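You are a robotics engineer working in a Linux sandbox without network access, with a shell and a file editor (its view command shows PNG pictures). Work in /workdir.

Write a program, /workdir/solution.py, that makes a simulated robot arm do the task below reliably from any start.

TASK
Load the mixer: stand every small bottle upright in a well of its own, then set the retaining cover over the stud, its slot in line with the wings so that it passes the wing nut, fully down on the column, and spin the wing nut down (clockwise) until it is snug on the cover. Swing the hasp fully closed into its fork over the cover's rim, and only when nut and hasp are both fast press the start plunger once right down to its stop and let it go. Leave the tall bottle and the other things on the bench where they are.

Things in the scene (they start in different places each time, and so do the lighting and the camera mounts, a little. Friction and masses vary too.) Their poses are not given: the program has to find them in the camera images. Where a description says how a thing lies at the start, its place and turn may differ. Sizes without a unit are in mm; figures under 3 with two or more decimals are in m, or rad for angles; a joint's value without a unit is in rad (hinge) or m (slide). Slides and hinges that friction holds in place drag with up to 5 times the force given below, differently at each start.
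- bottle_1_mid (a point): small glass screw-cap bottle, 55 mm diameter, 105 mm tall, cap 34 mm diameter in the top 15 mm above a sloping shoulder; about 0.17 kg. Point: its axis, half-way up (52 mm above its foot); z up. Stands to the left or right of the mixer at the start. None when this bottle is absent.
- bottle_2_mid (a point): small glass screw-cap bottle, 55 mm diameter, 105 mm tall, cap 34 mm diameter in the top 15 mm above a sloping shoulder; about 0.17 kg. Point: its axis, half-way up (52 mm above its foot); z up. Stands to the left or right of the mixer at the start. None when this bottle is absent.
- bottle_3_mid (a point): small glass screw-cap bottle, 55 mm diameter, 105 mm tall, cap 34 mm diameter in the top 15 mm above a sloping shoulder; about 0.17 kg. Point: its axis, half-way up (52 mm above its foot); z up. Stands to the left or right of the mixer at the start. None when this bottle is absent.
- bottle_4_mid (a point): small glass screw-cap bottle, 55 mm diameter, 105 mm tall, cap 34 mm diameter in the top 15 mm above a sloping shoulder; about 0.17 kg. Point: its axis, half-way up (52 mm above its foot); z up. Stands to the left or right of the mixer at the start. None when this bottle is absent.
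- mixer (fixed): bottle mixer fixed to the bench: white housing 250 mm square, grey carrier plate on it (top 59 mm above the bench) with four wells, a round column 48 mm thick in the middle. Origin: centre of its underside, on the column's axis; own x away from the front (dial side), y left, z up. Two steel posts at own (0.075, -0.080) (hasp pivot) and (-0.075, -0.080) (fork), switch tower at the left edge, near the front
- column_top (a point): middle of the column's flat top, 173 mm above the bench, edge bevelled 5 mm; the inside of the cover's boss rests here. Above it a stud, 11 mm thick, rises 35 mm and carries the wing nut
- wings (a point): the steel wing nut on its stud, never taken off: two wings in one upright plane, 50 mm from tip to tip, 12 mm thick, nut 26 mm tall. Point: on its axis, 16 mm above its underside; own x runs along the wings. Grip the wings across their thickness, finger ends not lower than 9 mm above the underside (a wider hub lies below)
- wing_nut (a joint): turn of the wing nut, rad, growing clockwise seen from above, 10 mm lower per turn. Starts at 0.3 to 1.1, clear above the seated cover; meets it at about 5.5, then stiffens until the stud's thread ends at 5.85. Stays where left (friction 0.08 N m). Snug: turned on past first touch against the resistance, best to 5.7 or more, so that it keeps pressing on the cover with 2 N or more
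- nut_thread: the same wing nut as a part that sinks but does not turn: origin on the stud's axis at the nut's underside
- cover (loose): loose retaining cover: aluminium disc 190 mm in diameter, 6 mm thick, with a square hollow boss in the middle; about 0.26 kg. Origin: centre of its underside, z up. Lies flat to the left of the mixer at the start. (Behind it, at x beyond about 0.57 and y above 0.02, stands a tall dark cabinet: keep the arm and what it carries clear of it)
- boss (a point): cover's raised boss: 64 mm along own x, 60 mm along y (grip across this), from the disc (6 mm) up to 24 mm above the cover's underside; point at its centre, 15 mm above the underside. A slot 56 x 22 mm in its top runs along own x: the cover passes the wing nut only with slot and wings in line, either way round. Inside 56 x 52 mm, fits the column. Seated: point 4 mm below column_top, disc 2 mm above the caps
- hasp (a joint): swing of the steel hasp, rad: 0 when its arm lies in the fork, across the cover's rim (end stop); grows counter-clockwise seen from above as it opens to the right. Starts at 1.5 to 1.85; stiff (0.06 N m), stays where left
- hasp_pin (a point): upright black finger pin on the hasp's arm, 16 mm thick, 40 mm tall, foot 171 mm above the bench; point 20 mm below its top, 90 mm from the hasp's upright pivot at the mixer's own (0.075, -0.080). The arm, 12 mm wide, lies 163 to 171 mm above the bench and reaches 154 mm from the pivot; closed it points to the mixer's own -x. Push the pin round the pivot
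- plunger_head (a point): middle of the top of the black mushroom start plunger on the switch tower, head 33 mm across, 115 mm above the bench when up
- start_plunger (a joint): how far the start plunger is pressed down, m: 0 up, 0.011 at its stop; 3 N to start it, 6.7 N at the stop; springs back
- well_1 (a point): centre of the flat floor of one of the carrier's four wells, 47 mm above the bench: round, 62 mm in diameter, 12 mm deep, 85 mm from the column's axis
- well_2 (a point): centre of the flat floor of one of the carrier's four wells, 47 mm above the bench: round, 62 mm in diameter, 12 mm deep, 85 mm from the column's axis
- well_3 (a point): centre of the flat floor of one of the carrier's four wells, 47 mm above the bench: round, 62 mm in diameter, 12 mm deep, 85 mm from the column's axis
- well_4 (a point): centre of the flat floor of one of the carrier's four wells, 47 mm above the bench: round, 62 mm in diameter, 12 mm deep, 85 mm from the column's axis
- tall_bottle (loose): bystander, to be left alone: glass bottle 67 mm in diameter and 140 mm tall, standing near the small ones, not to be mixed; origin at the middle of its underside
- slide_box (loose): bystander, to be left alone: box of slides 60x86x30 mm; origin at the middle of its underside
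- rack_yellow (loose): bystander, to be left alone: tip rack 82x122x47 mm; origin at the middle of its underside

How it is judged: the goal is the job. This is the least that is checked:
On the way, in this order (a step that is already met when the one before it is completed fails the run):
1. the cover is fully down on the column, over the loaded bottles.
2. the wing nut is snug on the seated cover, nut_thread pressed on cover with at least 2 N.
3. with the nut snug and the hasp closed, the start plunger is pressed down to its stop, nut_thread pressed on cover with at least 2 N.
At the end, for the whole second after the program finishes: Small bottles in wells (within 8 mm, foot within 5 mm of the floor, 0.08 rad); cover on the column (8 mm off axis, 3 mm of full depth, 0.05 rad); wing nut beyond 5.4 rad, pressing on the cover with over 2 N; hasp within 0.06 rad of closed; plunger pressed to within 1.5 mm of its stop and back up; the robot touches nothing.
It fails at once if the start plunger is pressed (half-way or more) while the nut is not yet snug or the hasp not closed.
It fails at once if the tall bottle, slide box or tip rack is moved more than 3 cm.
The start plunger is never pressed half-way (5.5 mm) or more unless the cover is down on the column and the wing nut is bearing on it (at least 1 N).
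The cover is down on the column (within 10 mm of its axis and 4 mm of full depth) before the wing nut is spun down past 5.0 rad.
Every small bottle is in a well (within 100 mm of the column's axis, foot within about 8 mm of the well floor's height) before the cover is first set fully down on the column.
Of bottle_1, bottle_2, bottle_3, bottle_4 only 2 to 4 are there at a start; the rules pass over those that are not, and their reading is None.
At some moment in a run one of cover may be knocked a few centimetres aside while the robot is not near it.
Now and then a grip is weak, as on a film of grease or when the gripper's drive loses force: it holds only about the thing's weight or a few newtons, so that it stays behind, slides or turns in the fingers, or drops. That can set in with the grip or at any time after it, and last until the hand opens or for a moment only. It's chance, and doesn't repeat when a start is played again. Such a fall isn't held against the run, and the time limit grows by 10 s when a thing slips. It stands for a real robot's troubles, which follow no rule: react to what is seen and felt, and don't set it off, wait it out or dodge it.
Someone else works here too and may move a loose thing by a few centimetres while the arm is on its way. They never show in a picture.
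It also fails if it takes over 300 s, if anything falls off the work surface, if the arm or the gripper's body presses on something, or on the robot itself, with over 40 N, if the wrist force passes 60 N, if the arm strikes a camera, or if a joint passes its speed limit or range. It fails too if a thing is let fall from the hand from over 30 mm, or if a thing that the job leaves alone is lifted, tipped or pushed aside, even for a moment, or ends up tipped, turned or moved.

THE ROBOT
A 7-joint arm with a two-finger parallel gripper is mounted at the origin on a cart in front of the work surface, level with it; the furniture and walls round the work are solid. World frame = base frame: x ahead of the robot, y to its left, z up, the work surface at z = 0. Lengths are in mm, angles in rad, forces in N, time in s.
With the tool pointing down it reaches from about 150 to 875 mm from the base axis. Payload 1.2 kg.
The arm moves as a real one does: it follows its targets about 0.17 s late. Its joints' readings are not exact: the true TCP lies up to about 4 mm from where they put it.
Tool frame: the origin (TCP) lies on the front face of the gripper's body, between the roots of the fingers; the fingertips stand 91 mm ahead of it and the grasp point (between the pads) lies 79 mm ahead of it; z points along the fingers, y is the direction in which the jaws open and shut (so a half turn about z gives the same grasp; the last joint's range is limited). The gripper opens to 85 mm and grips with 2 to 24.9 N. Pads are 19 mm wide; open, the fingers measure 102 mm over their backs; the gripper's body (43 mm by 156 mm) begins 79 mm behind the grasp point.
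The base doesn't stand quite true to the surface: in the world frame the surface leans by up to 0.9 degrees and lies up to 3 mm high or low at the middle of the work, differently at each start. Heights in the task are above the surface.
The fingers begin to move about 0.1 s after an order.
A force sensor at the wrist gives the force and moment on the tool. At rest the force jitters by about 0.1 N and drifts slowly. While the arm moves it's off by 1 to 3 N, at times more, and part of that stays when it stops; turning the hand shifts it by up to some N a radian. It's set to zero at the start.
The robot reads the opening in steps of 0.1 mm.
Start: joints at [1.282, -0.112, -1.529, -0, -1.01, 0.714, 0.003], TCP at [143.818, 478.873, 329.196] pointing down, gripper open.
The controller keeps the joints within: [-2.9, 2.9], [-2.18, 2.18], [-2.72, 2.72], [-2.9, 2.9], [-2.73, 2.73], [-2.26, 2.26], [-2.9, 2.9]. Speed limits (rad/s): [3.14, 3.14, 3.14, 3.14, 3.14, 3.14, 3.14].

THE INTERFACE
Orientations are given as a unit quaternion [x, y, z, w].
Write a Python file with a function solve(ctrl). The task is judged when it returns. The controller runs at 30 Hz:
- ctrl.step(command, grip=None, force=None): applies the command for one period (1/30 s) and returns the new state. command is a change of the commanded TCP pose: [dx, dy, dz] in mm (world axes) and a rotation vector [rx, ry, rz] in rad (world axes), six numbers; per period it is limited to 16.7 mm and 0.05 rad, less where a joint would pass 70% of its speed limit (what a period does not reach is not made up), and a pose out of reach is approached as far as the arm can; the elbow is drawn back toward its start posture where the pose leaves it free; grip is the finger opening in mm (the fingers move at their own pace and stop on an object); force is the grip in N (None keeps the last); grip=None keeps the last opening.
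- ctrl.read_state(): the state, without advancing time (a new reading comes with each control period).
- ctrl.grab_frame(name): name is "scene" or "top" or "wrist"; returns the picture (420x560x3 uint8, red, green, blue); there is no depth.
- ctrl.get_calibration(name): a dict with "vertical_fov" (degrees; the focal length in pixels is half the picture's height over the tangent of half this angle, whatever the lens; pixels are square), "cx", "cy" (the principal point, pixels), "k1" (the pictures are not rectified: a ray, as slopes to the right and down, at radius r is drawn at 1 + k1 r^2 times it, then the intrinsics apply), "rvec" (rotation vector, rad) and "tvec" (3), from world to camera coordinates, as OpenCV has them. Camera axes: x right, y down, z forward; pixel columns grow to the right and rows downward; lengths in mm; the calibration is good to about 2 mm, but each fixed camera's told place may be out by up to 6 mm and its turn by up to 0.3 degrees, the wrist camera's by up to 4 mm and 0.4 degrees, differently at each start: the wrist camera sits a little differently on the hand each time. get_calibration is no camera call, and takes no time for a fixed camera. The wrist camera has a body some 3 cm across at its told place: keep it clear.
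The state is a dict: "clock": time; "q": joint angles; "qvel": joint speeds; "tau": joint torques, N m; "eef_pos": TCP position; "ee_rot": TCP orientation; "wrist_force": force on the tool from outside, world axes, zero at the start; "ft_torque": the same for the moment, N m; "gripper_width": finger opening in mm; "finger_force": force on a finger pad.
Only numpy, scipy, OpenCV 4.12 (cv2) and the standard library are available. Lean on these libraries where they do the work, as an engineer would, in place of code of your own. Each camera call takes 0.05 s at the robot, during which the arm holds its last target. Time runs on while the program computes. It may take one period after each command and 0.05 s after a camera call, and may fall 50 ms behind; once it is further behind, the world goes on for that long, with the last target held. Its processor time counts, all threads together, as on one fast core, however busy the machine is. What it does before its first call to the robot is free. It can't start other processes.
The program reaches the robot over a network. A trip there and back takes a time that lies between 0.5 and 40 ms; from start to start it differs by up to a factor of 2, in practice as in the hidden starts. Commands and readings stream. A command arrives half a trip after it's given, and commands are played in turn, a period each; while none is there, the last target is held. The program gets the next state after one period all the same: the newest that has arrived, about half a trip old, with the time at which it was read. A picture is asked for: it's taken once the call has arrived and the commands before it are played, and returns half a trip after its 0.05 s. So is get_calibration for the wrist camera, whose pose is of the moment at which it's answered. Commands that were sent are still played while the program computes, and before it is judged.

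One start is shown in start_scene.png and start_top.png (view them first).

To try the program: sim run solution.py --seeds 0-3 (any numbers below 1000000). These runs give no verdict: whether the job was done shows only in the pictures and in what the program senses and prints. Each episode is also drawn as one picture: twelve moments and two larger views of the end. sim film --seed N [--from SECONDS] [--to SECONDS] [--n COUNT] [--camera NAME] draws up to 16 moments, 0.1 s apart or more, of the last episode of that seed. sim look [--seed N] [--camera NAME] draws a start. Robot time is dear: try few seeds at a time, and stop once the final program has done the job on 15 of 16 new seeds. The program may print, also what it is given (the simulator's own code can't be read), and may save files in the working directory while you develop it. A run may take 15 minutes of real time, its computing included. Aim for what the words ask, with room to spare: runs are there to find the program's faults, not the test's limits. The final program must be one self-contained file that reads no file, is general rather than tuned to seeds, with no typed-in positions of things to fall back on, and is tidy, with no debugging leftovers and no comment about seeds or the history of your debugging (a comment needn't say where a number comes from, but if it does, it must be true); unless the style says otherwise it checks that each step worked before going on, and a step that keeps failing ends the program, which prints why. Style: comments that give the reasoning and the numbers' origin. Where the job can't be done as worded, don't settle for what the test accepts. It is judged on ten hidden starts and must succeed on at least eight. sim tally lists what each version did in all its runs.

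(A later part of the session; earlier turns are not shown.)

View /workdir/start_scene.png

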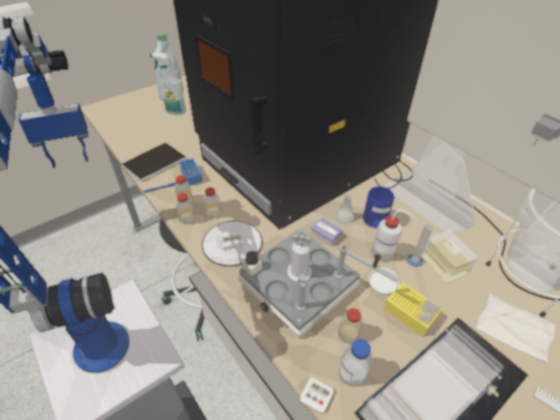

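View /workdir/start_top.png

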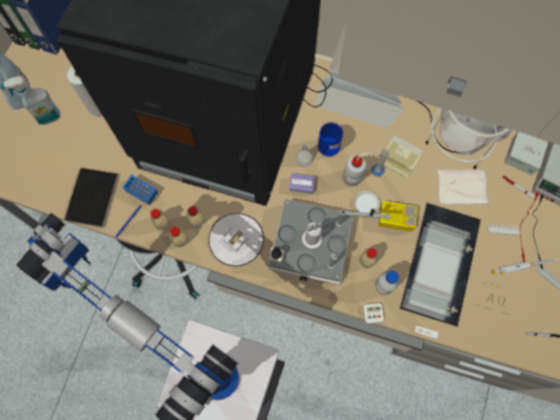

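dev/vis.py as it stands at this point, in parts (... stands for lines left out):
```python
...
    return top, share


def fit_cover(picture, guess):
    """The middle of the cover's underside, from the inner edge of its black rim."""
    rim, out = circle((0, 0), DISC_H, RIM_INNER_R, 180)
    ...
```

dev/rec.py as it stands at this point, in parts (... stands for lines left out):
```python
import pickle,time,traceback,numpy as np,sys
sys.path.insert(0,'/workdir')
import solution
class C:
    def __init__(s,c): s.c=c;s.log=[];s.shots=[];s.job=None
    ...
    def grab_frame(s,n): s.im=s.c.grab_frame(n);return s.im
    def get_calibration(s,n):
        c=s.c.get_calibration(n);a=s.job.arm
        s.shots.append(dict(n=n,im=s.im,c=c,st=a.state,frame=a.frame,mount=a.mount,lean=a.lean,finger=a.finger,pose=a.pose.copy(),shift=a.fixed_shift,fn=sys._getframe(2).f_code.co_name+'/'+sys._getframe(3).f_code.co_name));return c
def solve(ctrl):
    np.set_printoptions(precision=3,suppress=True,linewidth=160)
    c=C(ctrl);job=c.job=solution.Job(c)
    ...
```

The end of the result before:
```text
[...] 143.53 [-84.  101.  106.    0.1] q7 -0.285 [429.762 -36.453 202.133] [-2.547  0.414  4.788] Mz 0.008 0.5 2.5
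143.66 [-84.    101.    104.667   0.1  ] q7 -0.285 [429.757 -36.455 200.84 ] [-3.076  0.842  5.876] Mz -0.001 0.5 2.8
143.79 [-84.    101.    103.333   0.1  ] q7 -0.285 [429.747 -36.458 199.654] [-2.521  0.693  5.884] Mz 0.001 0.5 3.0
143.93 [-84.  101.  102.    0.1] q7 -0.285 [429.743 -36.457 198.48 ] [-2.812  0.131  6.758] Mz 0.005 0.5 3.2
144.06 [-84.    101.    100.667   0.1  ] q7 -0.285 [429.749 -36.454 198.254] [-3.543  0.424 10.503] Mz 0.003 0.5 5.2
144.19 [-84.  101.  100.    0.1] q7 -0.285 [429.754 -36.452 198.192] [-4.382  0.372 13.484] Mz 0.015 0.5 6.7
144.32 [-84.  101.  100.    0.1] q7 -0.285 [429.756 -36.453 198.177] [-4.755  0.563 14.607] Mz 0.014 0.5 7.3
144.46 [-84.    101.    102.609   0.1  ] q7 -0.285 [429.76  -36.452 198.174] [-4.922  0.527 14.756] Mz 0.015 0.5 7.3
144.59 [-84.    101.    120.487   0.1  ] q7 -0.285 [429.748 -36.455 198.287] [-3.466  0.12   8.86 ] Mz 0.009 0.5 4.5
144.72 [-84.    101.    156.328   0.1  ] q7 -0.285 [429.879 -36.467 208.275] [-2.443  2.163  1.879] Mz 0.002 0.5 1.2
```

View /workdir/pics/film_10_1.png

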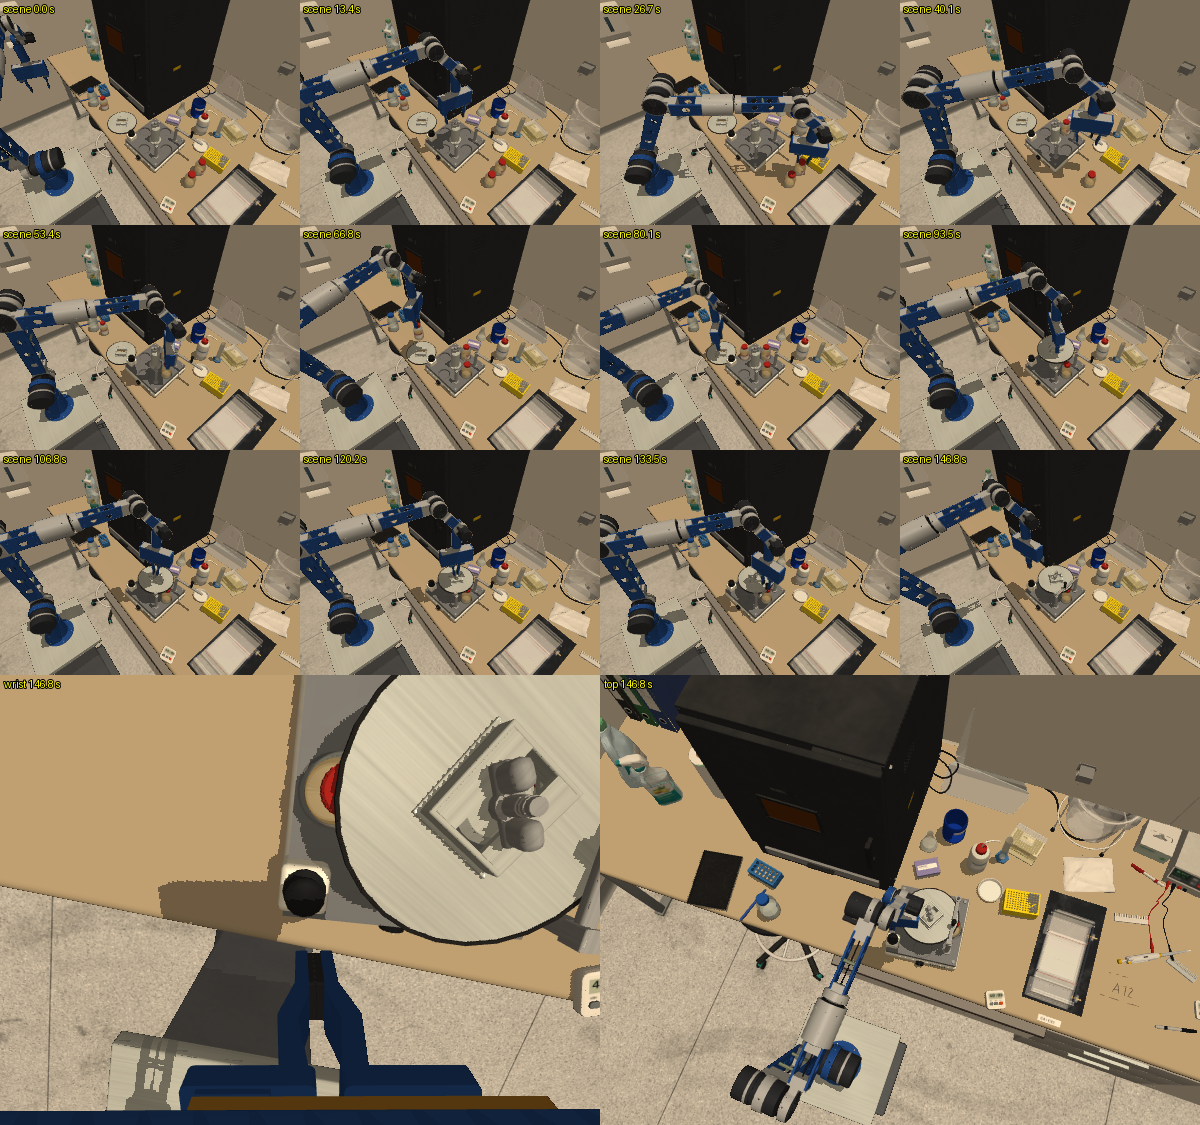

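```bash
cd /workdir/dev; python3 - <<'E'
from ed import *
import ed
between('def red_spots','def spot_tall_bottle','''def red_spots(picture, known):
    """Pixel centres of the red patches big enough to be part of a cap, but for known caps."""
    _, _, stats, centres = cv2.connectedComponentsWithStats((picture.red() > 0.2).astype(np.uint8))
    return [centre for centre, area in zip(centres[1:], stats[1:, cv2.CC_STAT_AREA])
            if 20 <= area <= 400 and all(distance(picture.project(cap), centre) > 9 for cap in known)]


def spot_caps(top, scene, known):
    """Rough tops of the red caps: by stereo, or as if on the bench where one camera can't see."""
    heights = np.arange(10.0, 230, 2)
    others, caps, paired = red_spots(scene, known), [], set()
    for pixel in red_spots(top, known):
        ray = top.cast(pixel, heights)
        cap = top.cast(pixel, BOTTLE_H - 5)
        if others:
            miss = distance(scene.project(ray)[:, None], np.array(others))
            step, other = peak(-miss)
            if miss[step, other] < 6:
                cap = ray[step]
                paired.add(other)
        caps.append(cap)
    caps += [scene.cast(pixel, BOTTLE_H - 5) for k, pixel in enumerate(others) if k not in paired]
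    return [cap + (0, 0, 5) for cap in caps]


def size_up_caps(picture):
    """The caps in a wrist picture, however they lie: (place, jaws' direction or None).

    A cap's diameter shows from any side, and gives its distance. From above, the cap of a
    lying bottle is a bar across the bottle, and the jaws must close along that bar.
    """
    # The opening removes the thin red band of the bottles' labels.
    mask = cv2.morphologyEx((picture.red() > 0.35).astype(np.uint8), cv2.MORPH_OPEN, np.ones((7, 7)))
    caps, eye = [], picture.eye()
    for contour in cv2.findContours(mask, cv2.RETR_EXTERNAL, cv2.CHAIN_APPROX_NONE)[0]:
        box = cv2.boxPoints(cv2.minAreaRect(contour))
        corners = np.array([picture.cast(corner, eye[2] - 200) for corner in box])
        short, long = sorted(np.diff(corners[:3], axis=0), key=distance)
        lying = distance(short) < 0.75 * distance(long)
        # A contour runs through the centres of the outermost pixels: add one pixel.
        diameter = distance(long if lying else short) + 200 / picture.focal
        place = eye + (corners.mean(0) - eye) * 2 * CAP_SEEN_R / diameter
        if place[2] > -20:
            caps.append((place, bearing(long) if lying else None))
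    return caps


''')
rep('''    if level.min() > 70:
''','''    print("DBG pin", level.min(), np.median(level))
    if level.min() > 80:
''')
rep('''    """The hasp's angle: the one at which its pin is black in all the pictures."""
    angles = np.arange(-0.1, 2.3, 0.005)
''','''    """The hasp's angle: the one at which its pin is black in all the pictures."""
    angles = np.arange(-0.1, 2.1, 0.005)
''')
rep('''def fit_cover(picture, guess, reaches=(14, 8, 4, 2)):''','''def fit_cover(picture, guess):''')
rep('''guess, (15, 15, 15), reaches, 0.6)
''','''guess, (15, 15, 15), (14, 8, 4, 2), 0.6)


def find_cover(picture, near, search, heights):
    """The cover lying level near a place, at about one of the heights; None if it doesn't."""
    grid, rim = make_grid(near, COVER_R + search, 2), circle((0, 0), 0, COVER_R - 1, 120)
    matches = [(*match_outline(picture, grid, z + DISC_H, rim), z) for z in heights]
    place, _, _, z = max(matches, key=lambda match: match[2])
    cover, share = fit_cover(picture, at_height(place, z))
    print(f"DBG cover {cover.round(1)} {share:.2f}")
    return cover if share > 0.45 else None
''')
rep('''        if self.holding and self.width < self.holding - 8:
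            self.holding = None
''','''        if self.holding and self.width < self.holding - 8:
            self.holding = None
            self.step(grip=56)      # shutting further would only flick the thing about
''')
rep("FINGER_LENGTH, PAD_WIDTH, FULL_GRIP, REACH, RATE = 91, 19, 24.9, 875, 30","FINGER_LENGTH, FULL_GRIP, REACH, RATE = 91, 24.9, 875, 30")
i=ed.s.index('class Job:');j=ed.s.index('    # ---- keeping clear')
ed.s=ed.s[:i]+'''class Job:
    def __init__(self, ctrl):
        self.arm = Arm(ctrl)
        self.waiting = []       # tops of the caps of the bottles still to be loaded
        self.loaded = []        # numbers of the wells that hold a bottle
        self.bottles = 0        # how many there are in all
        self.not_caps = []      # places where a red spot turned out to be no bottle
        self.disturbed = False  # a bottle may have fallen on or about the mixer
        self.height_known = False
        self.tall = self.plunger = self.hasp = self.nut = None
        self.free_spot = None   # the hand's pose when it last took a thing off the bench
        self.load = None        # (radius, how far it hangs below the fingertips)

    def say(self, text):
        print(f"{self.arm.state['clock']:6.1f} s  {text}")

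    def run(self):
        self.survey()
        while self.attempt("loading a bottle", self.load_next_bottle):
            pass
        self.attempt("fitting the cover", self.fit_cover_on)
        self.attempt("tightening the nut", self.tighten_nut)
        self.attempt("closing the hasp", self.close_hasp)
        self.press_plunger()

    def attempt(self, what, step):
        for _ in range(TRIES):
            try:
                return step()
            except Retry as trouble:
                reason = trouble
                self.say(f"{what}: {reason}")
                self.withdraw()
        raise Failed(f"{what} failed {TRIES} times; last: {reason}")

    def withdraw(self):
        """Get the hand empty and clear. A thing still held goes back to the bench."""
        arm = self.arm
        if arm.holding:
            try:
                self.set_down_on_bench()
            except Retry as trouble:
                if arm.holding:
                    raise Failed(f"the thing in the hand can't be put back: {trouble}")
        arm.jaws(np.clip(arm.width + 20, 56, 85))
        self.follow(self.climb(arm.pose, max(CRUISE_Z, arm.pose[2]), hand_shape(arm.width)))

    def set_down_on_bench(self):
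        arm, hang = self.arm, self.load[1]
        above = np.r_[self.free_spot[:2], hang + 22, self.free_spot[3]]
        shape = hand_shape(arm.width, self.load)
        self.follow(self.route(above, shape, [CRUISE_Z + hang]), CARRY_SPEED)
        arm.settle()
        if arm.feel((0, 0, -1), 45, 14, 3) is None:
            raise Retry("the thing in the hand met no bench")
        arm.yield_to_contact((0, 0, 1.5))
        arm.holding = None
        arm.jaws(np.clip(arm.width + 30, 56, 85))

'''+ed.s[j:]
rep('''TRIES = 4
''','''CARRY_SPEED = 220                           # keeps the acceleration near 0.1 g
TRIES = 5
''')
rep('''        rows += [(x, HOUSING_HALF - 15, 15, PLATE_Z) for x in np.linspace(-110, 110, 12)]
''','''        edge = make_grid((0, 0), HOUSING_HALF - 15, 22).reshape(-1, 2)
        rows += [(*xy, 15, PLATE_Z) for xy in edge if np.abs(xy).max() > HOUSING_HALF - 20]
''')
rep('''        return np.where(np.abs(self.arm.last_joint(poses)) < LAST''','''        if obstacles is not None and self.arm.holding and self.load[0] == BOTTLE_R:
            # Never over the plunger, however high: a bottle that slipped would start the mixer.
            room = np.minimum(room, distance(poses[..., :2], self.plunger) - BOTTLE_R)
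        return np.where(np.abs(self.arm.last_joint(poses)) < LAST''')
rep("corners = make_grid((-60, 0), (120, 280), 40).reshape(-1, 2)","corners = make_grid((-15, 0), (120, 270), 30).reshape(-1, 2)")
rep("for k in np.argsort(first + second)[:50]","for k in np.argsort(first + second)[:90]")
i=ed.s.index('    # ---- finding things');j=ed.s.index('def solve(')
ed.s=ed.s[:i]+'''    # ---- finding things

    def survey(self):
        """Find the mixer and its parts, and calibrate the wrist camera on it."""
        arm = self.arm
        rough = spot_mixer(arm.overview("top"))
        arm.set_frame(rough)
        self.tall, score = spot_tall_bottle(arm.overview("top"), arm.overview("scene"),
                                            make_grid((0, 0), (240, 750), 3))
        if score < 0.4:
            raise Failed("the tall bottle is not to be seen")
        self.take_stock()       # now, while the arm hides nothing
        self.bottles = len(self.waiting)
        pictures = []
        # Headings all round, at two heights; the last view is from straight over the nut.
        for pose in ((-20, -20, 340, 1.9), (0, -20, CRUISE_Z, 1.2), (10, -30, 340, -0.4),
                     (0, -10, CRUISE_Z, -1.9), (-CAMERA_REACH, 0, CRUISE_Z, 0)):
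            self.travel(pose)
            if not pictures:
                arm.wait(36)
                arm.adopt_reading()
            pictures.append(arm.look())
        frame, mount, lean, share = survey_mixer(pictures, rough)
        arm.set_frame(frame, mount, lean)
        arm.top_error = rigid(shift=np.r_[rough[:2, 3] - frame[:2, 3], 0])
        for picture in pictures:
            picture.pose = picture.wrist_pose(frame, mount, lean)
        self.plunger = find_plunger(pictures)
        self.hasp = find_hasp(pictures)
        self.say(f"{self.bottles} bottles; mixer at {frame[:3, 3].round()}, hasp at {self.hasp:.2f}")
        self.say(f"DBG share {share:.2f} rough {rough[:2,3]} rot {cv2.Rodrigues(frame[:3,:3])[0].ravel().round(4)} lean {lean.round(4)} mount {mount[:3,3].round(1)} plunger {self.plunger} nut {find_nut(pictures[-1], 0.1, 1.3)}")

    def take_stock(self):
        """List the bottles still on the bench, and see whether the tall one was moved."""
        top, scene = self.arm.overview("top"), self.arm.overview("scene")
        tall, score = spot_tall_bottle(top, scene, make_grid(self.tall, 90, 3))
        if score > 1:
            self.tall = tall
        self.waiting = []
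        for cap in spot_caps(top, scene, at_height(WELLS[self.loaded], SEATED_CAP_Z)):
            # The wash bottle at the back has a red cap too, but it is taller and further off.
            world = moved(self.arm.frame, cap)
            if (abs(world[0] - self.arm.frame[0, 3]) < 210 and distance(world[:2]) < REACH
                    and np.abs(cap[:2]).max() > HOUSING_HALF and cap[2] < 140
                    and all(distance(cap[:2], other[:2]) > 45
                            for other in self.waiting + self.not_caps)):
                self.waiting.append(cap)
        self.waiting.sort(key=lambda cap: distance(cap[:2]))
        self.say(f"DBG stock {np.round(self.waiting).tolist()} tall {self.tall.round()} {score:.2f}")

    def inspect_mixer(self):
        """See which wells are loaded; returns the other caps on and close to the mixer."""
        picture = self.look_down_on(np.array([55.0, 0]), 330)
        self.loaded = [k for k in range(len(WELLS)) if is_seated(picture, k, 12)]
        known = picture.project(at_height(WELLS[self.loaded], SEATED_CAP_Z))
        strays = [cap for cap, _ in size_up_caps(picture) if np.abs(cap[:2]).max() < 170
                  and (distance(known, picture.project(cap)) > 15).all()]
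        self.say(f"DBG inspect {self.loaded} {strays}")
        return strays

    # ---- bottles

    def load_next_bottle(self):
        """Move one bottle to a well; False if none is left."""
        strays = self.inspect_mixer() if self.disturbed else []
        self.take_stock()
        if not (strays or self.waiting or self.disturbed) and len(self.loaded) < len(WELLS):
            self.travel([-CAMERA_REACH, 0, CRUISE_Z, 0])    # in case the arm was hiding one
            self.take_stock()
        if not (strays or self.waiting) or len(self.loaded) == len(WELLS):
            if len(self.loaded) < max(2, self.bottles - len(self.not_caps)):
                raise Failed("a bottle is missing")
            return False
        cap = (strays + self.waiting)[0]
        self.waiting = [other for other in self.waiting if distance(other[:2], cap[:2]) > 45]
        if strays or not self.grip_bottle(cap):
            self.stand_bottle_up(cap)
            raise Retry("a fallen bottle had to be stood up first")
        self.disturbed = True
        self.place_bottle()
        self.disturbed = False
        self.say(f"bottle {len(self.loaded)} stands in its well")
        return True

    def grip_bottle(self, cap):
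        """Grip a bottle by its cap; False if none stands upright on the bench there.

        At the cap, the hand is well above the other bottles and the bottle hangs plumb.
        """
        arm, opening, hover = self.arm, 56, 25
        shape = hand_shape(opening)
        cap = np.r_[cap[:2], max(cap[2], BOTTLE_H)]
        z = CRUISE_Z
        for _ in range(TRIES):
            self.swing_hasp_aside(cap, shape)
            pose, room = self.best_pose(cap - (0, 0, CAP_DEPTH), shape)
            if room < -3:
                raise Retry("there is no room for the hand at the bottle")
            arm.jaws(opening + 20, wait=False)
            self.travel([*pose[:2], z, pose[3]])
            cap = fit_cap(arm.look(), cap, 60)
            self.say(f"DBG cap {cap} hand {arm.pose.round(1)} room {room:.0f}")
            if cap is None or cap[2] < BOTTLE_H - 20:
                return False
            z = cap[2] + hover
            if distance(arm.pose[:3], (*cap[:2], z)) < 8:
                break
        else:
            raise Retry("the bottle does not stay in one place")
        if not self.height_known:
            self.touch_cap(cap)
        arm.jaws(opening, wait=False)
        arm.move([*cap[:2], *arm.pose[2:]])
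        arm.move([*cap[:2], cap[2] - CAP_DEPTH, pose[3]], 50, limit=8)
        arm.settle()
        arm.jaws(0)
        if abs(arm.width - 2 * CAP_R) > 3:
            raise Retry(f"the fingers closed to {arm.width:.0f} mm, not on the cap")
        self.free_spot, self.load = arm.pose, (BOTTLE_R, BOTTLE_H - CAP_DEPTH)
        return True

    def touch_cap(self, cap):
        """Feel the height of a cap: the survey can't tell how high the camera sits on the hand."""
        arm = self.arm
        arm.jaws(0, wait=False)
        arm.move([*cap[:2], cap[2] + 9, arm.pose[3]], 100)
        arm.jaws(0)
        touch = arm.feel((0, 0, -1), 17, 10, 2)
        arm.rise(cap[2] + 10)
        if touch is None:
            raise Retry("the cap is not where it was seen")
        self.say(f"DBG touch - seen {touch[2] - cap[2]:.1f}")
        arm.correct_height(touch[2] - cap[2])
        self.height_known = True
        arm.jaws(56)

    def cap_in_hand(self):
        """The cap's top relative to the fingertips: toward the camera, along the jaws, up."""
        picture, hand = self.arm.look(), self.arm.actual()
        cap = fit_cap(picture, hand[:3] + (0, 0, CAP_DEPTH - 2), 15)
        if cap is None:
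            raise Retry("the cap is not square between the fingers")
        self.say(f"DBG in hand {moved(rigid((0, 0, -hand[3])), cap - hand[:3]).round(1)} w {self.arm.width:.1f}")
        return moved(rigid((0, 0, -hand[3])), cap - hand[:3])

    def place_bottle(self):
        arm, hang = self.arm, self.load[1]
        as_gripped = self.cap_in_hand()
        arm.holding = arm.width
        # Fill the far wells first, so that later bottles needn't be carried over earlier ones.
        free = sorted(set(range(len(WELLS))) - set(self.loaded),
                      key=lambda k: distance(WELLS[k], arm.pose[:2]))
        to_follow = sum(other[1] * arm.pose[1] > 0 for other in self.waiting)
        well = free[min(to_follow, len(free) - 1)]
        pose, _ = self.best_pose(np.r_[WELLS[well], WELL_FLOOR_Z + hang], hand_shape(60))
        pose[2] = PLATE_Z + 14 + hang
        # The lower the bottle travels, the better it lands should it slip.
        heights = np.array([PLATE_Z, PLUNGER_Z, SEATED_CAP_Z, 185, NUT_TOP_Z]) + 14 + hang
        way = self.route(pose, hand_shape(arm.width, self.load), heights, self.obstacles(berth=25))
        self.say(f"DBG way {np.round(way,1).tolist()}")
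        self.follow(way, CARRY_SPEED)
        # The jaws centre the cap between them; it can only have slid down or toward the camera.
        slid = self.cap_in_hand() - as_gripped
        aim = WELLS[well] - slid[0] * direction(pose[3])
        # The well leaves 3.5 mm all round: should the foot land on the rim, try around it.
        for shift in [(0, 0), *(4.5 * direction(np.arange(6) * np.pi / 3))]:
            arm.move([*(aim + shift), PLATE_Z + 7 + hang - slid[2], pose[3]], 100, limit=10)
            arm.settle(within=1)
            touch = arm.feel((0, 0, -1), 34, 15, 3, give=0.05)
            if touch is None:
                raise Retry("the bottle met no floor")
            arm.yield_to_contact((0, 0, 1.5))
            slid = self.cap_in_hand() - as_gripped
            self.say(f"DBG set down {touch} foot {touch[2] - hang + slid[2]:.1f}")
            if touch[2] - hang + slid[2] < (PLATE_Z + WELL_FLOOR_Z) / 2:
                break
            arm.rise(PLATE_Z + 7 + hang - slid[2])
        else:
            raise Retry("the bottle does not go into the well")
        arm.holding = None
        arm.jaws(60)
        arm.rise(SEATED_CAP_Z + 25, 150)
        if not is_seated(arm.look(), well, 7):
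            raise Retry("the bottle does not stand upright in its well")
        self.loaded.append(well)

    def stand_bottle_up(self, cap):
        """Lift a fallen bottle by a light pinch of its cap, so that it swings down to hang."""
        arm, opening = self.arm, 52
        arm.jaws(opening + 20, wait=False)
        z, heading = CRUISE_Z, None
        for _ in range(2):
            heading = self.viewpoint(cap[:2], z, heading)
            picture = self.look_down_on(cap[:2], z, heading)
            seen = [found for found in size_up_caps(picture) if distance(found[0][:2], cap[:2]) < 90]
            self.say(f"DBG stray {seen}")
            if not seen:
                self.not_caps += [cap] * (self.free_spot is None)
                raise Retry("no cap is there")
            cap, jaws = min(seen, key=lambda found: distance(found[0][:2], cap[:2]))
            z = max(cap[2] + 30, TALL_H + 20 if distance(cap[:2]) > 330 else CRUISE_Z)
        if self.free_spot is None:
            raise Failed("a bottle does not stand as it should at the start")
        headings = None if jaws is None else jaws + np.pi * np.arange(-2.5, 3)
        depth = CAP_DEPTH if jaws is None else 7
        pose, room = self.best_pose(cap - (0, 0, depth), hand_shape(opening), headings)
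        self.say(f"DBG stray pose {pose} {room}")
        if room < -6:
            raise Retry("there is no room for the hand at the fallen bottle")
        arm.jaws(opening, wait=False)
        self.travel(pose + (0, 0, 35, 0))
        arm.settle()
        arm.feel((0, 0, -1), 35, 25, 4)
        arm.yield_to_contact()
        arm.jaws(0, force=3)
        if abs(arm.width - 2 * CAP_R) > 5:
            raise Retry(f"the fingers closed to {arm.width:.0f} mm, not on the fallen bottle's cap")
        arm.holding, self.load = arm.width, (BOTTLE_R, BOTTLE_H - 10)
        arm.rise(arm.pose[2] + (20 if jaws is None else 95), 60)
        arm.wait(RATE)
        arm.jaws(0)
        self.set_down_on_bench()

    def viewpoint(self, xy, z, near=None):
        """The heading at which the camera can be straight over a place with most room."""
        headings = np.arange(-3, 3.1, 0.2)
        poses = at_height(at_height(xy - CAMERA_REACH * direction(headings), z), headings)
        near = self.arm.pose[3] if near is None else near
        return headings[np.argmax(np.minimum(self.room(poses, hand_shape(85)), 30)
                                  - 2 * np.abs(headings - near))]

    # ---- cover

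    def fit_cover_on(self):
        self.arm.jaws(COVER_OPENING, wait=False)
        picture = self.look_down_on(np.zeros(2), CRUISE_Z + 15)
        # After a slip the cover may have dropped on to its seat, or caught on the way.
        cover = find_cover(picture, (0, 0), 20, COVER_SEAT_Z + np.arange(0, 50, 12))
        if cover is None:
            self.measure_nut(0.1, 1.3, picture)
            self.set_cover(self.take_cover_from_bench())
        elif not cover_is_seated(cover):
            headings = -self.nut + np.pi * np.arange(-1, 2)
            pose, _ = self.best_pose(cover + (0, 0, DISC_H), hand_shape(COVER_OPENING), headings)
            self.travel(pose + (0, 0, 30, 0))
            self.grip_cover(pose, 0)
            self.set_cover(0)
        self.say("the cover is down on the column")

    def take_cover_from_bench(self):
        """Grip the cover's boss; returns the angle from its slot to the hand's heading."""
        arm, shape = self.arm, hand_shape(COVER_OPENING)
        place, _, score = match_outline(arm.overview("top"), make_grid((-50, 250), 280, 3),
                                        DISC_H, circle((0, 0), 0, COVER_R, 120))
        self.say(f"DBG cover rough {place} {score:.2f}")
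        if score < 0.3:
            raise Retry("the cover is not to be seen")
        picture = self.look_down_on(place, CRUISE_Z, self.viewpoint(place, CRUISE_Z, 0))
        for _ in range(TRIES):
            cover = find_cover(picture, place, 70, [0])
            if cover is None:
                raise Retry("the cover does not lie flat where it was seen")
            place, slot = cover[:2], find_slot(picture, cover)
            # Across the 60 mm side the jaws centre the slot's tight direction. The other side
            # serves where the switch tower or the cabinet leaves no room for that.
            grips = [(*self.best_pose(cover + (0, 0, DISC_H), shape,
                                      slot + across + np.pi * np.arange(-2, 3)), across)
                     for across in (0, np.pi / 2)]
            pose, room, across = max(grips, key=lambda grip: min(grip[1], 8))
            self.say(f"DBG slot {slot:.2f} pose {pose} room {room:.0f} across {across:.1f}")
            if room < -8:
                raise Retry("there is no room for the hand at the cover")
            hover = pose + (0, 0, 65, 0)
            if distance(arm.pose[:3], hover[:3]) < 8 and abs(arm.pose[3] - pose[3]) < 0.1:
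                break
            self.travel(hover)
            picture = arm.look()
        else:
            raise Retry("the cover does not stay in one place")
        self.grip_cover(pose, across)
        self.slide_cover_clear()
        self.free_spot = arm.pose
        return across

    def grip_cover(self, pose, across):
        """Feel for the disc, so as to take as much of the low boss as the pads can get."""
        arm = self.arm
        arm.move([*pose[:2], arm.pose[2], pose[3]])
        arm.move(pose + (0, 0, 8, 0), 80, limit=8)
        arm.settle()
        touch = arm.feel((0, 0, -1), 17, 10, 2.5)
        if touch is None:
            raise Retry("the cover is not where it was seen")
        self.say(f"DBG touch - seen {touch[2] - pose[2]:.1f}")
        arm.rise(touch[2] + 2.5)
        arm.settle()
        arm.jaws(0)
        if abs(arm.width - (BOSS_LENGTH if across else BOSS_WIDTH)) > 2.5:
            raise Retry(f"the fingers closed to {arm.width:.0f} mm, not across the boss")
        arm.holding, self.load = arm.width, (COVER_R, arm.actual()[2] - touch[2] + DISC_H)

    def slide_cover_clear(self):
        """The disc fits under the housing: draw it out along the bench before lifting it."""
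        arm = self.arm
        shifts = make_grid((0, 0), 100, 5).reshape(-1, 2)
        poses = arm.pose + np.pad(shifts[np.argsort(distance(shifts))], ((0, 0), (0, 2)))
        room = self.room(poses, hand_shape(arm.width, self.load), self.obstacles())
        best = np.argmax(np.minimum(room, 8))
        self.say(f"DBG slide {poses[best] - arm.pose} room {room[0]:.0f} {room[best]:.0f}")
        arm.move(poses[best], 60, limit=15)

    def cover_in_hand(self):
        """The middle of the cover's underside relative to the fingertips, as for a cap."""
        picture, hand = self.arm.look(), self.arm.actual()
        cover, share = fit_cover(picture, hand[:3] - (0, 0, self.load[1]))
        self.say(f"DBG cover in hand {moved(rigid((0, 0, -hand[3])), cover - hand[:3]).round(1)} {share:.2f} hang {self.load[1]:.1f}")
        if share < 0.4:
            raise Retry("the cover has tipped in the fingers")
        return moved(rigid((0, 0, -hand[3])), cover - hand[:3])

    def set_cover(self, across):
        arm, hang = self.arm, self.load[1]
        as_gripped = self.cover_in_hand()
        shape, z = hand_shape(arm.width, self.load), NUT_TOP_Z + 14 + hang
        pose, _ = self.best_pose((0, 0, z), shape, across - self.nut + np.pi * np.arange(-1, 2))
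        self.follow(self.route(pose, shape, [z]), CARRY_SPEED)
        held = self.cover_in_hand()
        aim = -held[0] * direction(pose[3])
        z -= 10 + held[2] - as_gripped[2]
        # The slot passes the nut's hub by about a millimetre: if it catches, try around it.
        ring = direction(-self.nut + np.pi / 2 * np.array([1, 3, 0, 2]))
        for shift in [(0, 0), *(1.5 * ring), *(3 * ring[:2])]:
            arm.move([*(aim + shift), z, pose[3]], 100)
            arm.settle()
            touch = arm.feel((0, 0, -1), z - COVER_SEAT_Z + 2, 16, 5, give=0.05)
            if touch is None:
                raise Retry("the cover met no seat")
            arm.yield_to_contact((0, 0, 2))
            height = touch[2] - hang + self.cover_in_hand()[2] - as_gripped[2] - COVER_SEAT_Z
            self.say(f"DBG cover down {touch} height {height:.1f}")
            if height < 4.5:
                break
            z = touch[2] + 4
            arm.rise(z)
        else:
            raise Retry("the cover does not go down the column")
        arm.correct_height(height)      # the nut and the plunger are gauged from the seat
        arm.holding = None
        arm.jaws(COVER_OPENING)
        arm.rise(arm.pose[2] + 25, 50)
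        picture = self.look_down_on(np.zeros(2), CRUISE_Z + 15)
        cover = find_cover(picture, (0, 0), 20, [COVER_SEAT_Z])
        if cover is None or not cover_is_seated(cover):
            raise Retry("the cover is not fully down")

    # ---- wing nut

    def measure_nut(self, low, high, picture=None):
        """Look at the nut's turn; from another side too if shadows spoil the first look."""
        found = []
        for heading in (0, -1.3, 1.3):
            picture = picture or self.look_down_on(np.zeros(2), CRUISE_Z, heading)
            found.append(find_nut(picture, low, high))
            self.say(f"DBG nut {found[-1]}")
            if found[-1][1] > 0.55:
                break
            picture = None
        self.nut = max(found, key=lambda match: match[1])[0]

    def tighten_nut(self):
        try:
            while not self.turn_nut():
                pass
        except Retry as trouble:
            self.say(f"tightening the nut: {trouble}")
            self.withdraw()
        self.measure_nut(self.nut - 1, min(self.nut + 0.6, NUT_END + 0.15))
        self.say(f"the nut is at {self.nut:.2f}")
        if self.nut < NUT_SNUG + 0.04:      # 0.04 for the error of the look
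            raise Retry("the nut is not snug yet")

    def turn_nut(self):
        """One stroke of the wrist; True if it was the one against the end of the thread."""
        arm, start, opening = self.arm, self.nut, 64
        # The open jaws clear the wings, so the wrist winds back without rising. Of the headings
        # in line with the wings, the last leaves the longest stroke.
        headings = -start + np.pi * np.arange(-1, 4)
        poses = at_height(np.tile((0, 0, nut_underside(start) + 13), (5, 1)), headings)
        pose = poses[np.abs(arm.last_joint(poses)) < LAST_JOINT_RANGE][-1]
        arm.jaws(opening, wait=False)
        if distance(arm.pose[:2]) > 5 or arm.pose[2] > NUT_TOP_Z:
            self.travel([0, 0, CRUISE_Z, pose[3]])
        arm.move(pose, 100, limit=12)
        arm.settle()
        arm.jaws(0)
        shut = arm.width
        if abs(shut - WING_WIDTH) > 4:
            raise Retry(f"the fingers closed to {shut:.0f} mm, not on the wings")
        # A stiff nut pries the jaws apart and lags behind them, by 1 rad per 14 mm as measured
        # at the thread's end. Turning 0.3 past that end covers the lag.
        free, left = LAST_JOINT_RANGE - arm.last_joint(pose), NUT_END + 0.3 - start
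        last = left <= free
        stroke = left if last else min(free, left - 0.9)
        self.say(f"DBG stroke from {start:.2f} by {stroke:.2f} w {arm.width:.1f}")
        for share in arm.glide(0.7 if last else 1.1, stroke):
            arm.step(pose - share * stroke * np.array([0, 0, NUT_LEAD, 1]))
            pried = arm.width > shut + 5
            if pried or abs(arm.state["ft_torque"][2]) > 1.1:
                break
        arm.wait(STILL)
        self.nut = min(start + pose[3] - arm.actual()[3] - (arm.width - shut) / 14, NUT_END)
        self.say(f"DBG stroke end {self.nut:.2f} w {arm.width:.1f} M {arm.state['ft_torque']}")
        arm.jaws(opening)
        if share < 0.999 and self.nut < NUT_SNUG:
            raise Retry("the fingers lost their hold of the wings")
        return last

    # ---- hasp

    def measure_hasp(self):
        pin = on_hasp(self.hasp, PIN_ORBIT)
        self.hasp = find_hasp([self.look_down_on(pin, CRUISE_Z + 20, self.hasp)])

    def swing_hasp(self, angle):
        """Lead the pin round the pivot between half-open jaws, which leave it free to turn."""
        arm, z, opening = self.arm, HASP_TOP_Z + 16, 26
        arm.jaws(50, wait=False)
        self.measure_hasp()
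        start = self.hasp
        self.travel([*on_hasp(start, PIN_ORBIT), CRUISE_Z, start])
        arm.move([*on_hasp(start, PIN_ORBIT), z, start], 80, limit=8)
        arm.jaws(opening)
        end = angle + np.sign(angle - start) * (opening / 2 - PIN_R) / PIN_ORBIT
        rest = arm.force(5)
        for share in arm.glide(0.7, abs(end - start)):
            self.hasp = start + share * (end - start)
            arm.step([*on_hasp(self.hasp, PIN_ORBIT), z, self.hasp])
            if distance(arm.force(), rest) > 22:
                arm.yield_to_contact()
                raise Retry("the hasp is blocked")
        self.hasp = angle
        arm.settle(within=2)

    def swing_hasp_aside(self, cap, shape):
        """If the open hasp is in the way of a bottle or of the hand at it, swing it elsewhere."""
        angles = np.arange(0.9, 1.85, 0.05)     # under 0.9 it would be in the cover's way
        arms = on_hasp(np.r_[angles, self.hasp][:, None], np.linspace(0, HASP_LENGTH, 16))
        gaps = distance(arms[:, :, None], np.array([cap, *self.waiting])[:, :2]).min(1)
        _, room = self.best_pose(cap - (0, 0, CAP_DEPTH), shape)
        best = np.argmax(np.minimum(gaps[:-1], 60).sum(1) + np.minimum(gaps[:-1, 0], 80))
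        if (gaps[-1, 0] < BOTTLE_R + 20 or room < 4) and gaps[-1, 0] < min(gaps[best, 0] - 10, 90):
            self.swing_hasp(angles[best])
            self.arm.jaws(50)
            self.say(f"the hasp is swung to {self.hasp:.2f}, clear of a bottle")

    def close_hasp(self):
        arm = self.arm
        self.swing_hasp(0.1)
        # Its friction takes 3.3 N at the most, so 8 N more means that it is in the fork.
        stop = arm.feel((0, 1, 0), 26, 12, 8)
        self.say(f"DBG hasp stop {stop}")
        arm.yield_to_contact((0, -2, 0))
        arm.jaws(50)
        self.measure_hasp()
        self.say(f"the hasp is at {self.hasp:.2f}")
        if stop is None or abs(self.hasp) > 0.035:
            raise Retry("the hasp is not closed")

    # ---- plunger

    def press_plunger(self):
        """Press once only, whatever comes of it."""
        arm = self.arm
        pose, _ = self.best_pose(np.r_[self.plunger, PLUNGER_Z - PLUNGER_TRAVEL], hand_shape(0))
        arm.jaws(0, wait=False)
        self.travel([*pose[:2], CRUISE_Z, pose[3]])
        arm.move([*pose[:2], PLUNGER_Z + 8, pose[3]], 120, limit=10)
        arm.settle()
        # The spring gives 6.7 N at the stop, so 11 N means that the stop bears the rest.
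        stop = arm.feel((0, 0, -1), 8 + PLUNGER_TRAVEL + 10, 10, 11)
        arm.wait(STILL)
        self.say(f"DBG plunger {stop} {arm.actual()}")
        arm.rise(CRUISE_Z)
        arm.wait(STILL)
        if stop is None or stop[2] > PLUNGER_Z - PLUNGER_TRAVEL + 4:
            raise Failed("the plunger did not go down to its stop")
        self.say("the mixer is started")


'''+ed.s[j:]
rep("COVER_R, DISC_H, BOSS_H, BOSS_WIDTH = 95, 6, 24, 60","SEATED_CAP_Z = WELL_FLOOR_Z + BOTTLE_H\nCOVER_R, DISC_H, BOSS_H, BOSS_WIDTH, BOSS_LENGTH = 95, 6, 24, 60, 64")
rep("CARRY_SPEED = 220","CAP_DEPTH = CAP_H - 3                       # the fingertips stop short of the shoulder\nCOVER_OPENING = 84\nCARRY_SPEED = 220")
rep('''def fit_cover(picture, guess):''','''def is_seated(picture, well, depth_error):
    """Whether a cap is where that of a bottle upright in this well would be.

    A foot on the rim lifts the cap by 12 mm or tips it aside by as much.
    """
    seat = np.r_[WELLS[well], SEATED_CAP_Z]
    cap = fit_cap(picture, seat, 20)
    if cap is None:
        return False
    print("DBG seated", (cap - seat).round(1))
    # The cap's size gives its distance only roughly; its direction is exact.
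    in_line = picture.cast(picture.project(cap), SEATED_CAP_Z)
    return distance(in_line, seat) < 6 and abs(cap[2] - seat[2]) < depth_error


def cover_is_seated(cover):
    """The boss has 4 mm of play on the column; where it can catch, it is 8 mm or more high."""
    return distance(cover[:2]) < 6.5 and abs(cover[2] - COVER_SEAT_Z) < 5


def fit_cover(picture, guess):''')
ed.s=ed.s.replace('fixed_shift','top_error').replace("WELL_FLOOR_Z + BOTTLE_H) for k","SEATED_CAP_Z) for k")
save()
E
cd ..; sed -i 's/a.fixed_shift/a.top_error/; /att=job.attempt/d; s/^import solution/import solution;solution.TRIES=3/' dev/rec.py; sim run dev/rec.py --seeds 15
```

```text
seed 15: ran (155.76 s, 1.54 s of it while the program computed)
  peaks (forces smoothed over 0.04 s; joint_speed as a share of its limit): {'wrist_N': 15.28, 'joint_speed': 0.56}; upsets: ['cover knocked at 33.8 s']
  printed:
       0.0 s  DBG stock [[86.0, -191.0, 83.0], [13.0, -241.0, 83.0], [-179.0, 456.0, 97.0]] tall [-78 495] 1.34
    DBG pin 26.718897 187.54463
      16.4 s  3 bottles; mixer at [ 527. -133.    1.], hasp at 1.54
      16.4 s  DBG share 0.70 rough [ 523. -126.] rot [ 0.007 -0.007 -0.107] lean [0.005 0.001] mount [-1.5 -0.9 -0.3] plunger [-83 101] nut (np.float64(0.7599999999999999), np.float32(0.707807))
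      16.4 s  DBG stock [[81.0, -191.0, 93.0], [8.0, -240.0, 93.0], [-174.0, 455.0, 103.0]] tall [-78 492] 1.38
    DBG pin 39.256924 117.958466
      25.9 s  the hasp is swung to 0.90, clear of a bottle
      28.7 s  DBG cap [  82.052 -190.749   99.51 ] hand [  80.5 -191.1  233.    -0.5] room 23
      30.5 s  DBG cap [  83.068 -190.853  102.431] hand [  82.1 -190.7  124.5   -0.5] room 24
      33.4 s  DBG touch - seen -1.8
      36.0 s  DBG in hand [-0.3  0.3 11.4] w 32.2
      36.0 s  DBG way [[83.1, -190.9, 292.0, -0.5], [85.0, 0.0, 292.0, 0.6], [85.0, 0.0, 166.0, 0.6]]
      40.5 s  DBG in hand [-0.7  0.2 10.9] w 32.2
      43.5 s  DBG in hand [-0.9  0.3 11. ] w 32.2
      43.5 s  DBG set down [ 85.354   0.269 138.358   0.6  ] foot 44.9
    DBG seated [ 0.3  0.3 -1. ]
      45.2 s  bottle 1 stands in its well
      45.2 s  DBG stock [[8.0, -240.0, 91.0], [-174.0, 455.0, 103.0]] tall [-78 492] 1.38
      48.8 s  DBG cap [   5.572 -240.773   99.845] hand [   8.4 -240.3  233.     1.9] room 13
      50.8 s  DBG cap [   4.946 -239.341  103.051] hand [   5.6 -240.8  124.8    1.9] room 12
      53.3 s  DBG in hand [-0.9  0.2 10.4] w 32.1
      53.3 s  DBG way [[4.9, -239.3, 292.0, 1.9], [-45.0, -150.0, 292.0, 2.1], [0.0, -85.0, 292.0, 2.3], [0.0, -85.0, 166.0, 2.3]]
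      58.2 s  DBG in hand [-0.8  0.2 10.4] w 32.1
      61.1 s  DBG in hand [-0.6  0.2 11.1] w 32.1
      61.1 s  DBG set down [  0.13  -84.985 138.876   2.3  ] foot 46.6
    DBG seated [-0.6  0.2 -0.5]
      62.8 s  bottle 2 stands in its well
      62.8 s  DBG stock [[-174.0, 455.0, 103.0]] tall [-78 492] 1.38
      66.9 s  DBG cap [-172.829  458.032  103.715] hand [-174.1  455.2  233.     2.5] room 25
      68.8 s  DBG cap [-174.431  458.51   107.23 ] hand [-172.8  458.   128.7    2.6] room 26
      71.4 s  DBG in hand [-1.   0.2 10.4] w 32.5
      71.4 s  DBG way [[-174.4, 458.5, 222.0, 2.6], [-135.0, 30.0, 222.0, 2.2], [0.0, 85.0, 222.0, 2.1], [0.0, 85.0, 166.0, 2.1]]
      77.2 s  DBG in hand [-0.6  0.1 10.9] w 32.5
      80.1 s  DBG in hand [-0.6  0.2 10.9] w 32.5
      80.1 s  DBG set down [  0.262  84.734 140.14    2.1  ] foot 47.7
    DBG seated [ 0.3 -0.6 -0.3]
      81.8 s  bottle 3 stands in its well
      81.8 s  DBG stock [] tall [-78 492] 1.38
      84.7 s  DBG stock [] tall [-78 492] 1.38
    DBG cover [ -2.9  22.3 197.4] 0.11
      85.8 s  DBG nut (np.float64(0.73), np.float32(0.6540333))
      85.8 s  DBG cover rough [-146  211] 0.60
    DBG cover [-138.2  212.6   -2.2] 0.98
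      88.2 s  DBG slot 0.40 pose [-138.172  212.644    3.799   -1.172] room 67 across 1.6
    DBG cover [-138.9  213.8   -0.8] 0.86
      91.2 s  DBG slot 0.40 pose [-138.853  213.85     5.156    0.401] room 9 across 0.0
    DBG cover [-139.7  212.3   -1.2] 0.90
      95.5 s  DBG slot 0.40 pose [-139.678  212.259    4.828    0.405] room 8 across 0.0
      98.4 s  DBG touch - seen 1.2
     100.3 s  DBG slide [-10.  10.   0.   0.] room -4 9
     101.7 s  DBG cover in hand [ 0.1  0.2 -9.2] 0.70 hang 8.7
     106.0 s  DBG cover in hand [ 0.1  0.3 -9.2] 0.72 hang 8.7
     111.9 s  DBG cover in hand [ 0.1  0.4 -9.2] 0.73 hang 8.7
     111.9 s  DBG cover down [ -0.145   0.22  161.372  -0.731] height -1.3
    DBG cover [ -0.3  -0.5 151.9] 0.76
     116.1 s  the cover is down on the column
     120.8 s  DBG stroke from 0.73 by 4.52 w 11.4
     125.5 s  DBG stroke end 5.25 w 11.2 M [-0.031  0.063  0.103]
     130.0 s  DBG stroke from 5.25 by 0.90 w 11.4
     131.9 s  DBG stroke end 5.85 w 15.4 M [ 0.045 -0.089  1.109]
     134.5 s  DBG nut (np.float64(5.807704333145664), np.float32(0.74077314))
     134.5 s  the nut is at 5.81
    DBG pin 53.03811 168.66379
     144.0 s  DBG hasp stop [-14.951 -73.511 187.383   0.038]
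    DBG pin 55.116283 175.81442
     147.3 s  the hasp is at 0.01
     153.3 s  DBG plunger [-83.017 101.203 104.17    0.105] [-83.009 101.207 104.124   0.105]
     154.3 s  the mixer is started
    data/r_1799221077.pkl
seed 15 drawn, picture: /workdir/pics/film_11_15.png
1 run
```

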